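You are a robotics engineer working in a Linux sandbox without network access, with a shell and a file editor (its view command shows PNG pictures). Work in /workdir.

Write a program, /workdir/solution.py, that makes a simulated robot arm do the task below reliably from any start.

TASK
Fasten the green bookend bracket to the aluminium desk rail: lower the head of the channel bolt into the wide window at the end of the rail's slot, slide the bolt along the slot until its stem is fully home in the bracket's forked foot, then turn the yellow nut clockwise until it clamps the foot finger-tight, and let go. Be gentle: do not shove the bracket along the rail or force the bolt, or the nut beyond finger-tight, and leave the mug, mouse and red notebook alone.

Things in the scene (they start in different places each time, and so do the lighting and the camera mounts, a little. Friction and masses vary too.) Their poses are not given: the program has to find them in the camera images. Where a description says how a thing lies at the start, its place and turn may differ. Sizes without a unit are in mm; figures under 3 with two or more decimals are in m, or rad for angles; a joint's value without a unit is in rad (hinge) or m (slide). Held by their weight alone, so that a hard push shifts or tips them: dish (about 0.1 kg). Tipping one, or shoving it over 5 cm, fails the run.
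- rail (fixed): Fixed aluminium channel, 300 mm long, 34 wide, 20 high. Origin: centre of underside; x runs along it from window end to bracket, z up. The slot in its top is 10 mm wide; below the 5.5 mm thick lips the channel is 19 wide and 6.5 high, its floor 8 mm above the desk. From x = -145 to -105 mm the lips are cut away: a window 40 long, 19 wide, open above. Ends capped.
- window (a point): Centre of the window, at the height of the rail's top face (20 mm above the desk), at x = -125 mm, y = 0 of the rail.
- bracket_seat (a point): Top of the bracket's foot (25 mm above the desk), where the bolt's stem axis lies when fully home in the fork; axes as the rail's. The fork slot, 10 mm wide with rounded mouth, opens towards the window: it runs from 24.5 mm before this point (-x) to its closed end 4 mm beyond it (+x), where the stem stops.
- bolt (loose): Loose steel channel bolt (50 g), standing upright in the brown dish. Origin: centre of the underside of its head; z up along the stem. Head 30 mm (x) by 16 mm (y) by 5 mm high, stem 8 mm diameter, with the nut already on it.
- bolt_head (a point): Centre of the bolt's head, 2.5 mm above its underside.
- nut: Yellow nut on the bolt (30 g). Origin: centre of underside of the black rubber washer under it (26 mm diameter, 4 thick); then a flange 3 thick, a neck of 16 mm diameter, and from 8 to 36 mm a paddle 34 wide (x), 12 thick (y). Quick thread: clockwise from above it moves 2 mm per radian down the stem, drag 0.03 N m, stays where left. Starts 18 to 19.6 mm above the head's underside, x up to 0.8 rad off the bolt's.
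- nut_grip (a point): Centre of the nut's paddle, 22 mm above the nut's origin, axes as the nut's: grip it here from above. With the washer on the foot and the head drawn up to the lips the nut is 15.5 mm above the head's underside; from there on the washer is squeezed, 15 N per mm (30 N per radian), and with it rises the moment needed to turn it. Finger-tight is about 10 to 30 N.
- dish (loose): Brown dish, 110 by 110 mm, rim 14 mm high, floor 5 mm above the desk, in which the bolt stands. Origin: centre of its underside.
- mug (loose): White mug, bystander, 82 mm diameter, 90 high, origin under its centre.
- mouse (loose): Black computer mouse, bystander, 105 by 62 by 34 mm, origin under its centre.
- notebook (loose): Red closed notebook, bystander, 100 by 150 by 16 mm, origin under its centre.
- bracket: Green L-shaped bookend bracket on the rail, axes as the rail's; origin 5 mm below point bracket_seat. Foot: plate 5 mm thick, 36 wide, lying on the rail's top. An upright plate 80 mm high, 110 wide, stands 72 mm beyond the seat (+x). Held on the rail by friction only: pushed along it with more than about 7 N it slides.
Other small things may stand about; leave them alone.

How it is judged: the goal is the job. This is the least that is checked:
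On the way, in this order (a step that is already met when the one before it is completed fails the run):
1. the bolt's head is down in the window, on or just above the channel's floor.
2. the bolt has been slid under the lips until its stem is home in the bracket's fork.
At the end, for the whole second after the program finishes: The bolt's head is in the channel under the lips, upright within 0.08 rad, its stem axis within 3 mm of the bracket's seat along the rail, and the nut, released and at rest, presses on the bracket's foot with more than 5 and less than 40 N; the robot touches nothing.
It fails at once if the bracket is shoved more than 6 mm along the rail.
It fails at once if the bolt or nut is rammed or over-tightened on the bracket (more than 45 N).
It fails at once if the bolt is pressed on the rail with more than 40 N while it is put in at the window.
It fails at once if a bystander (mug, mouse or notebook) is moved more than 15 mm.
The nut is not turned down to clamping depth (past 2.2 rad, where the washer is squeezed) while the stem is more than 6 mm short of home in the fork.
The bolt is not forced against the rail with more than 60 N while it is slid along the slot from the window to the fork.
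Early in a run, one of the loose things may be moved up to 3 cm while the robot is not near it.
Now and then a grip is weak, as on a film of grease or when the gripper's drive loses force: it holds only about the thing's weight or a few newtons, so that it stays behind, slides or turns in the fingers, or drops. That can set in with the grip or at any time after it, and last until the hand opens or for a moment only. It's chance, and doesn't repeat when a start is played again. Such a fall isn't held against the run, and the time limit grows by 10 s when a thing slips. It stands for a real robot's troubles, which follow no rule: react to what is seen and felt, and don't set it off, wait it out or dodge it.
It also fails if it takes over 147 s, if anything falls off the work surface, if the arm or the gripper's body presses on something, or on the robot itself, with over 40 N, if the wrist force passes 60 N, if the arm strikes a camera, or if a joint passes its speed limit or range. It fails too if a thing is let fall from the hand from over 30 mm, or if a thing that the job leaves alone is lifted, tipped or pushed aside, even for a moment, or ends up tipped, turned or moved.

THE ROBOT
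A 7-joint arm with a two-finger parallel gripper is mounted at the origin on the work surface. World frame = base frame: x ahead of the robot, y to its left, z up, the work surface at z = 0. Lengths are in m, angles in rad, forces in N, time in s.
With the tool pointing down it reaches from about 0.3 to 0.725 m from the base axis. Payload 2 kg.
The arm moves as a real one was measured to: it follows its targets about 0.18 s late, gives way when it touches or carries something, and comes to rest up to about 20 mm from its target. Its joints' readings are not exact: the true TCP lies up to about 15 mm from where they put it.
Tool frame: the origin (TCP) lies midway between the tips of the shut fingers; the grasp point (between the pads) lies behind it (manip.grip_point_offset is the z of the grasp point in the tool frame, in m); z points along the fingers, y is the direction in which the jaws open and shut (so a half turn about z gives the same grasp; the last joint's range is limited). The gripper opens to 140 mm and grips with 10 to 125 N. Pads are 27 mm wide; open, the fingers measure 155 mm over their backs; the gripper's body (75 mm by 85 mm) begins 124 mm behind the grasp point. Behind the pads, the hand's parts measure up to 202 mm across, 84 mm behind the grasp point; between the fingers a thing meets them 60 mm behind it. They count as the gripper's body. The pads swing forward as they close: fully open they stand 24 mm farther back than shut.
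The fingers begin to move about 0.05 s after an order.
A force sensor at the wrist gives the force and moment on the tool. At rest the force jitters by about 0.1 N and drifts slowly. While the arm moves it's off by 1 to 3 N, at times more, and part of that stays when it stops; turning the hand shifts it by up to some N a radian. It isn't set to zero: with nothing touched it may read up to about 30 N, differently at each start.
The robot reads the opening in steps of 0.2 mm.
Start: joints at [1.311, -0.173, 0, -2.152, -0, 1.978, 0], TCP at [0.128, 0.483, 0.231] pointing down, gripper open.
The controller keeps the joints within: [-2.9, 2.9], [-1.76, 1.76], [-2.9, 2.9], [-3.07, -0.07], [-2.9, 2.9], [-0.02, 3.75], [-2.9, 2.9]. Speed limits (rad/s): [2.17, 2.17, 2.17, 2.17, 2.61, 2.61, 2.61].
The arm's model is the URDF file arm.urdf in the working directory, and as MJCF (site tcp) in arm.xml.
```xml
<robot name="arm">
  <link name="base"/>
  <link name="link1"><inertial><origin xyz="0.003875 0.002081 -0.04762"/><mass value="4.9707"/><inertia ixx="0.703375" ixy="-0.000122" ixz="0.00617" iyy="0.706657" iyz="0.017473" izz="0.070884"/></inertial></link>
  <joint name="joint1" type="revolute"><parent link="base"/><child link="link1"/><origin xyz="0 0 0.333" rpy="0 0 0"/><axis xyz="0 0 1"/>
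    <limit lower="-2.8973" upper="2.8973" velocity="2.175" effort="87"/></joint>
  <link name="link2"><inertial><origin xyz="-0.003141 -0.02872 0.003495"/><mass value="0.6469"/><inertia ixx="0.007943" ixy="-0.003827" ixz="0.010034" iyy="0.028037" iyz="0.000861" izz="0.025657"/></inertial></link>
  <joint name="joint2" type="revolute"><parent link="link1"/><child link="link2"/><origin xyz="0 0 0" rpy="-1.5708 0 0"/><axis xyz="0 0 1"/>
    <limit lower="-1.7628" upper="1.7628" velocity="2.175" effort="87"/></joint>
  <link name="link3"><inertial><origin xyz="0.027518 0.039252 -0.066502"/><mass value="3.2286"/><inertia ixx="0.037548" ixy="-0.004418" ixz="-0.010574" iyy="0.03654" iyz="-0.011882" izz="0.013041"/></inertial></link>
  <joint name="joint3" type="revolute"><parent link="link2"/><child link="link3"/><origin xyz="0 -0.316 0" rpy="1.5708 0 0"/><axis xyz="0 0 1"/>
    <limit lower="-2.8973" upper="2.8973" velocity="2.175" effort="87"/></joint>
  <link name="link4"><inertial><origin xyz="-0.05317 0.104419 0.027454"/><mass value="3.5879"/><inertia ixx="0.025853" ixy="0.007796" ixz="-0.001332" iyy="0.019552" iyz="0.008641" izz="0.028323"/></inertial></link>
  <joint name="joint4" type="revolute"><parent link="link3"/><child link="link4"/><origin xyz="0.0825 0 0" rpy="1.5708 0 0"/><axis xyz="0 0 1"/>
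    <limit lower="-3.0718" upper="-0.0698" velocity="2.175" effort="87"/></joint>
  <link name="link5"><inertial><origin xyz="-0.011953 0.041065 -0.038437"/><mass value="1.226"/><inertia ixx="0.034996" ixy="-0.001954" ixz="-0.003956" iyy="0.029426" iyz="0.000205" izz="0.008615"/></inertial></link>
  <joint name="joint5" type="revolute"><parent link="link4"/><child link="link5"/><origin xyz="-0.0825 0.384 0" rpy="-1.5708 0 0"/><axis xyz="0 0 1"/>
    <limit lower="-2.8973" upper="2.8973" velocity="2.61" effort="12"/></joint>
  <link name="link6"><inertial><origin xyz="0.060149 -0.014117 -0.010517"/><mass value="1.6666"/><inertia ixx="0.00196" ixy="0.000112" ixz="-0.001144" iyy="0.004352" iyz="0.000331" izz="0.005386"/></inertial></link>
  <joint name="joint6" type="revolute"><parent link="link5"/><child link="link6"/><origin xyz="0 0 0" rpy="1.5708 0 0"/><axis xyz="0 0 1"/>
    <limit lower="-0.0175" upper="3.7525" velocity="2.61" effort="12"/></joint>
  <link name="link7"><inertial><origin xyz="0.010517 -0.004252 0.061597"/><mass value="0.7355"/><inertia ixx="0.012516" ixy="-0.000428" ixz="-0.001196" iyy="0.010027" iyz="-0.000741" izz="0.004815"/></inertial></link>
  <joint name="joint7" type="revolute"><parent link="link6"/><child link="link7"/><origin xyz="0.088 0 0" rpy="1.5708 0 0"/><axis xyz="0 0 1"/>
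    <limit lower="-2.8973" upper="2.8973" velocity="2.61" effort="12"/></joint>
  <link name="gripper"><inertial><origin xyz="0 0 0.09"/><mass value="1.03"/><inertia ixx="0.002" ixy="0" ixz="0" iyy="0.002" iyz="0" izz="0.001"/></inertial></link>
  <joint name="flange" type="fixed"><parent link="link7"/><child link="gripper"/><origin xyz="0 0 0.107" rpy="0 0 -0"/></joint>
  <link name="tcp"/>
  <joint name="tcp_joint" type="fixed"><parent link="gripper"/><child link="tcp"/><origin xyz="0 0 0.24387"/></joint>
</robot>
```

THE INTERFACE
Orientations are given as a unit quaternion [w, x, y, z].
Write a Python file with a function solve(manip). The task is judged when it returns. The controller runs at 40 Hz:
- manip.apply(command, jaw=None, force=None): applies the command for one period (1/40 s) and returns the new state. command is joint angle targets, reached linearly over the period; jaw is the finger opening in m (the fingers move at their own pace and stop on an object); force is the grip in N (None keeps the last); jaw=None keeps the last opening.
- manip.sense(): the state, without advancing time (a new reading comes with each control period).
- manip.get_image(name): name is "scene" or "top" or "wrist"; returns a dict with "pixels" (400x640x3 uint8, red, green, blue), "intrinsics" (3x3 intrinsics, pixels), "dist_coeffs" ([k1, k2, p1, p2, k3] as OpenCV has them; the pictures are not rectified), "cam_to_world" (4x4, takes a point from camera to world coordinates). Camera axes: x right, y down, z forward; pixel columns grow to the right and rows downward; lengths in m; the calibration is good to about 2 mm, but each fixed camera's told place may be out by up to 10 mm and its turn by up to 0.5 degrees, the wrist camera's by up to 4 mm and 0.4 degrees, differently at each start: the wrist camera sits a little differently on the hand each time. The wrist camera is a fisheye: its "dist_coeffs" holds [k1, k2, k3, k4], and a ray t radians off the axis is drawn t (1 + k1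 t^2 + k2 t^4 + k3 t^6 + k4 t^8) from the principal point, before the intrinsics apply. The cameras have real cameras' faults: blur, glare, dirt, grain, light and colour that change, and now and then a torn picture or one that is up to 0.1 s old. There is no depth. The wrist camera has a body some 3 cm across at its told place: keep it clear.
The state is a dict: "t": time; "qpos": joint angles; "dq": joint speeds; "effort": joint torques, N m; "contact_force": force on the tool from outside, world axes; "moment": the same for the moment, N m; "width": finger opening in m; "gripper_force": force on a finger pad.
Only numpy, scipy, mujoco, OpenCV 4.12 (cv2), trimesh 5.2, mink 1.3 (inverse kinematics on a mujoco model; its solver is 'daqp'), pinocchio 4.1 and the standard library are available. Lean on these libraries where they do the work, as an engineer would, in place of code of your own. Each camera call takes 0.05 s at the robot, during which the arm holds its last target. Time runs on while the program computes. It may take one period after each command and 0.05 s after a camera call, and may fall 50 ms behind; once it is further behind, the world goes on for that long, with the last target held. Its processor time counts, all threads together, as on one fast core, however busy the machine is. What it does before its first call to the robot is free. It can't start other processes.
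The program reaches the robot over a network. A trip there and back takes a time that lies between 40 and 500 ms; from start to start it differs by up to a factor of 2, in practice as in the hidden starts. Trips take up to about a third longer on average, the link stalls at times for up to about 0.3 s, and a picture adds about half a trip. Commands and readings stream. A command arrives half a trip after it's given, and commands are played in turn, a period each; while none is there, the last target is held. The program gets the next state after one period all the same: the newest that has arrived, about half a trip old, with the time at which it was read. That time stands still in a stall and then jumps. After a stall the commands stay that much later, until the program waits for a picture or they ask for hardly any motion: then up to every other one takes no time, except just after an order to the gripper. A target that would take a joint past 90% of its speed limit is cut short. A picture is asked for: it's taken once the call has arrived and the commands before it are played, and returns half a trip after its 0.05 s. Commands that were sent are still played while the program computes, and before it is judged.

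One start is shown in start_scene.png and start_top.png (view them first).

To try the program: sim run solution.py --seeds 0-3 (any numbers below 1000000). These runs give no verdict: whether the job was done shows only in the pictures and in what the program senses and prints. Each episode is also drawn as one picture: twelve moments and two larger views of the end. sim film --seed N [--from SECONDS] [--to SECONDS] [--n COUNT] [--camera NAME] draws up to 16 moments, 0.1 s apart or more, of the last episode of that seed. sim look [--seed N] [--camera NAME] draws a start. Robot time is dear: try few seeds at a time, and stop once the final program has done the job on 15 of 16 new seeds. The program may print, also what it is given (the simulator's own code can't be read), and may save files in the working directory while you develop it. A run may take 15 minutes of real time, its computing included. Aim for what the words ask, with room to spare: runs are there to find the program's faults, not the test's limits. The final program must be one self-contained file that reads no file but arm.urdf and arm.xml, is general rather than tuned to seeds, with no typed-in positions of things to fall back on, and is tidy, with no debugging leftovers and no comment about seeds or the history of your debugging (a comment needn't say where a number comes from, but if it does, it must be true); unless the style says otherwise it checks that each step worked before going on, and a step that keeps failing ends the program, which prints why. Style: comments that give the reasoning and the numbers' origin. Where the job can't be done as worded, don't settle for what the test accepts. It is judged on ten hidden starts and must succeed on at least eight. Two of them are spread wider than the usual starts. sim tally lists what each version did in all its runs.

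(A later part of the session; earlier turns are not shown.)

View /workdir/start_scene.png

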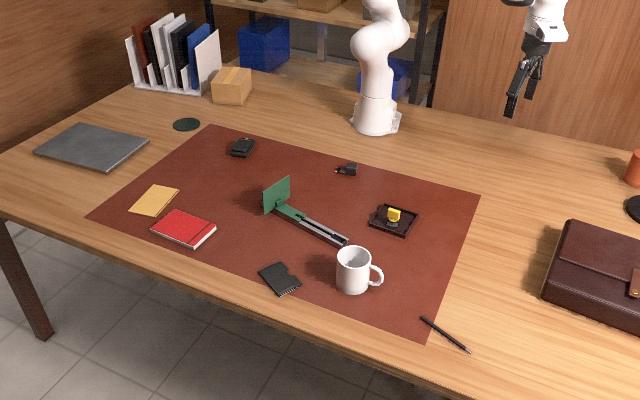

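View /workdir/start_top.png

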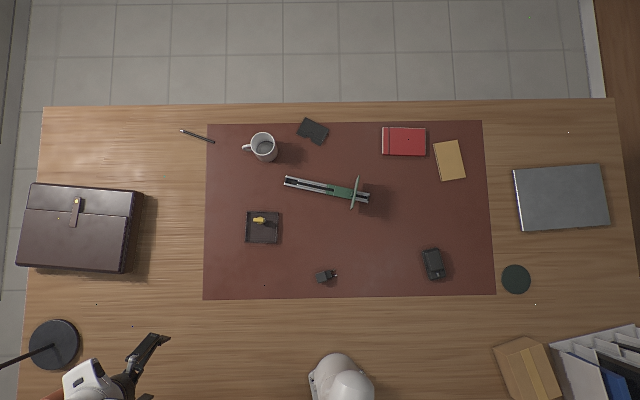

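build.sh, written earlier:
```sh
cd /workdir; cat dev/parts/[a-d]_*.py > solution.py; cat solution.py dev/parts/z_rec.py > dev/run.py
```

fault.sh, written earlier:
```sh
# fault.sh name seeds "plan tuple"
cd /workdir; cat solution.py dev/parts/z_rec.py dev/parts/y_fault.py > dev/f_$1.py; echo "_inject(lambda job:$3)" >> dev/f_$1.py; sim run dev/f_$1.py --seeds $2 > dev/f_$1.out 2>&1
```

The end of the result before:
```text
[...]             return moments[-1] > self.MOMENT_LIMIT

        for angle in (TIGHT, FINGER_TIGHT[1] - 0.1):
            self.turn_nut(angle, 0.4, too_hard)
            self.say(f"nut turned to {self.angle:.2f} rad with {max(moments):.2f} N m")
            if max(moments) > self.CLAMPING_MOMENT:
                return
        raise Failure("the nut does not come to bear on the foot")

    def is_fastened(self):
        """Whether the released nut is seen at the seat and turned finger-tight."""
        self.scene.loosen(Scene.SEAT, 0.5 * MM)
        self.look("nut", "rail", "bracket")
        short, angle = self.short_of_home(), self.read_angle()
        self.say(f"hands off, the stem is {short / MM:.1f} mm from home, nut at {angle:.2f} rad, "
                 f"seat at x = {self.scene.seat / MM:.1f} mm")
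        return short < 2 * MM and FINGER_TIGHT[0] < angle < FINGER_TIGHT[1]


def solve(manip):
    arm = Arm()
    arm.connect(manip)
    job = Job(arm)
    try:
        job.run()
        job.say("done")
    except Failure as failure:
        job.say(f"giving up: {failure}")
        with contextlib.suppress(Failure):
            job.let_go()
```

```bash
cd /workdir && python3 - <<'E'
import sys
sys.path.insert(0,'/workdir/dev')
from ed import F
d=F('d')
d.sub('''            fallen = [(refined(nut), [0.005] * 3 + [0.15] * 3) for nut in itertools.islice(rough, 4)]
''','''            sigma = [0.005] * 3 + [0.15] * 3
            fallen = [(refined(nut), sigma) for nut in itertools.islice(rough, 6)]
''')
E
cat dev/ed.py; sh dev/build.sh; awk 'length>100 {print FILENAME": "FNR": "$0}' solution.py; grep -n "sigma = \[0.005" solution.py; sed -n 1150,1175p solution.py; sim tally
```

```text
def sub(s,a,b):
    assert s.count(a)==1,(s.count(a),a);return s.replace(a,b)
def between(s,a,b,new):
    i=s.index(a);j=s.index(b,i);return s[:i]+new+s[j:]
class F:
    def __init__(s,n):s.p='/workdir/dev/parts/'+{'a':'a_head','b':'b_arm','c':'c_vision','d':'d_job'}[n]+'.py';s.s=open(s.p).read()
    def sub(s,a,b):s.s=sub(s.s,a,b);open(s.p,'w').write(s.s)
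    def between(s,a,b,n):s.s=between(s.s,a,b,n);open(s.p,'w').write(s.s)
solution.py: 986:         self.say(f"rail at {np.round(scene.rail()[:2, 3], 3)}, seat at x = {scene.seat / MM:.1f} mm")
solution.py: 1118:         self.say(f"bolt at {np.round(scene.nut()[:2, 3], 3)}, nut {scene.twist:.2f} rad from the head")
solution.py: 1268:         """Waypoints for the TCP with the bolt: up, then to goal; high if something is in the way."""
solution.py: 1327:             grasps.append(shift(*tips) @ turn(heading) @ pose(rotvec=(0, lean, 0)) @ turn(flip) @ DOWN)
1099:            sigma = [0.005] * 3 + [0.15] * 3
    def read_angle(self):
        """The nut's angle. Seen but not held, it is known only up to half turns."""
        angle = self.facing - yaw_of(self.nut_on_rail())
        self.angle += wrap(angle - self.angle, 2 * np.pi if self.scene.held else np.pi)
        return self.angle

    def short_of_home(self):
        return self.scene.seat - self.nut_on_rail()[0, 3]

    def holding_nut_at(self, x, y, z, angle):
        """The TCP's pose that puts the held nut upright at a place and angle on the rail."""
        nut = self.scene.rail() @ shift(x, y, z) @ turn(self.facing - angle)
        return nut @ inv(self.scene.nut())

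    def holding_head_at(self, x, y, z, yaw=0.0):
        twist = self.scene.twist
        return self.holding_nut_at(x, y, z - head_in_nut(twist)[2, 3], twist - yaw)

    def yaw_terms(self, state):
        return np.append(self.arm.forward(state["qpos"])[:2, 0], 1)

    def raw_moment(self, count):
        return np.mean([state["moment"] - self.yaw_terms(state) @ self.moment_swing
                        for state in self.arm.states[-count:]], axis=0)

    def tare(self):
versions 1-2: 2 runs
version 3, dev/run.py: 4 runs, on seeds 2-5; peak wrist force 4 N, highest fall 0 mm, largest shift of a thing to be left alone 0 mm
version 4, dev/run.py: 8 runs, on seeds 6-13; peak wrist force 16 N, highest fall 0 mm, largest shift of a thing to be left alone 0 mm
version 5, dev/run.py: 1 runs, on seeds 7; peak wrist force 4 N, highest fall 0 mm, largest shift of a thing to be left alone 0 mm
version 6, dev/f_b.py: 1 runs, on seeds 15; peak wrist force 1 N, highest fall 0 mm, largest shift of a thing to be left alone 0 mm
version 7, dev/f_a.py: 1 runs, on seeds 14; peak wrist force 4 N, highest fall 22 mm, largest shift of a thing to be left alone 0 mm
version 8, dev/f_c.py: 1 runs, on seeds 16; peak wrist force 9 N, highest fall 0 mm, largest shift of a thing to be left alone 0 mm
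version 9, dev/f_b.py: 1 runs, on seeds 15; peak wrist force 4 N, highest fall 0 mm, largest shift of a thing to be left alone 0 mm
version 10, dev/f_a.py: 1 runs, on seeds 16; peak wrist force 4 N, highest fall 0 mm, largest shift of a thing to be left alone 0 mm
version 11, dev/f_c.py: 1 runs, on seeds 17; peak wrist force 4 N, highest fall 21 mm, largest shift of a thing to be left alone 0 mm
version 12, dev/f_b.py: 1 runs, on seeds 19; peak wrist force 7 N, highest fall 1 mm, largest shift of a thing to be left alone 0 mm
version 13, dev/f_a.py: 1 runs, on seeds 18; peak wrist force 4 N, highest fall 17 mm, largest shift of a thing to be left alone 0 mm
version 14, dev/f_c.py: 1 runs, on seeds 20; peak wrist force 4 N, highest fall 27 mm, largest shift of a thing to be left alone 0 mm
The program as it stands hasn't run.
```

```bash
cd /workdir && python3 - <<'E'
import sys
sys.path.insert(0,'/workdir/dev')
from ed import F
d=F('d')
d.sub('''        self.say(f"rail at {np.round(scene.rail()[:2, 3], 3)}, seat at x = {scene.seat / MM:.1f} mm")
''','''        self.say(f"rail at {scene.rail()[:2, 3].round(3)}, seat at x = {scene.seat / MM:.1f} mm")
''')
d.sub('''        self.say(f"bolt at {np.round(scene.nut()[:2, 3], 3)}, nut {scene.twist:.2f} rad from the head")
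''','''        self.say(f"bolt at {scene.nut()[:2, 3].round(3)}, nut {scene.twist:.2f} rad from the head")
''')
d.sub('''"""Waypoints for the TCP with the bolt: up, then to goal; high if something is in the way."""''','''"""Waypoints of the TCP with the bolt: up, then to goal; high if a thing is in the way."""''')
d.sub('''            grasps.append(shift(*tips) @ turn(heading) @ pose(rotvec=(0, lean, 0)) @ turn(flip) @ DOWN)
''','''            leaning = shift(*tips) @ turn(heading) @ pose(rotvec=(0, lean, 0))
            grasps.append(leaning @ turn(flip) @ DOWN)
''')
E
sh dev/build.sh; awk 'length>100' solution.py; sh dev/fault.sh a 18 "('insert',0.6,.02,6)"; cat dev/f_a.out
```

```text
seed 18: ran (124.37 s, 3.48 s of it while the program computed)
  peaks (forces smoothed over 0.04 s; joint_speed as a share of its limit): {'wrist_N': 3.71, 'joint_speed': 0.61}
  printed:
     11.5 s  rail at [ 0.648 -0.066], seat at x = 51.3 mm
     21.3 s  bolt at [0.447 0.394], nut 0.72 rad from the head
    INJECT insert 0.6 0.02 6 t 35.1
     36.5 s  the grip has changed to 0.0 mm and 0 N; starting again from a new grip
     47.4 s  the bolt has fallen over
     80.3 s  bolt at [0.451 0.397], nut 0.70 rad from the head
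     98.8 s  head lowered to 9.5 mm
    111.7 s  stem 0.1 mm from home, resisting with 1.9 N
    118.9 s  nut turned to 2.88 rad with 0.16 N m
    122.7 s  hands off, the stem is -0.3 mm from home, nut at 2.89 rad, seat at x = 50.1 mm
    122.7 s  done
    saved dev/rec/223519_8515.pkl
seed 18 drawn, picture: /workdir/pics/film_25_18.png
1 run
```

View /workdir/pics/film_25_18.png

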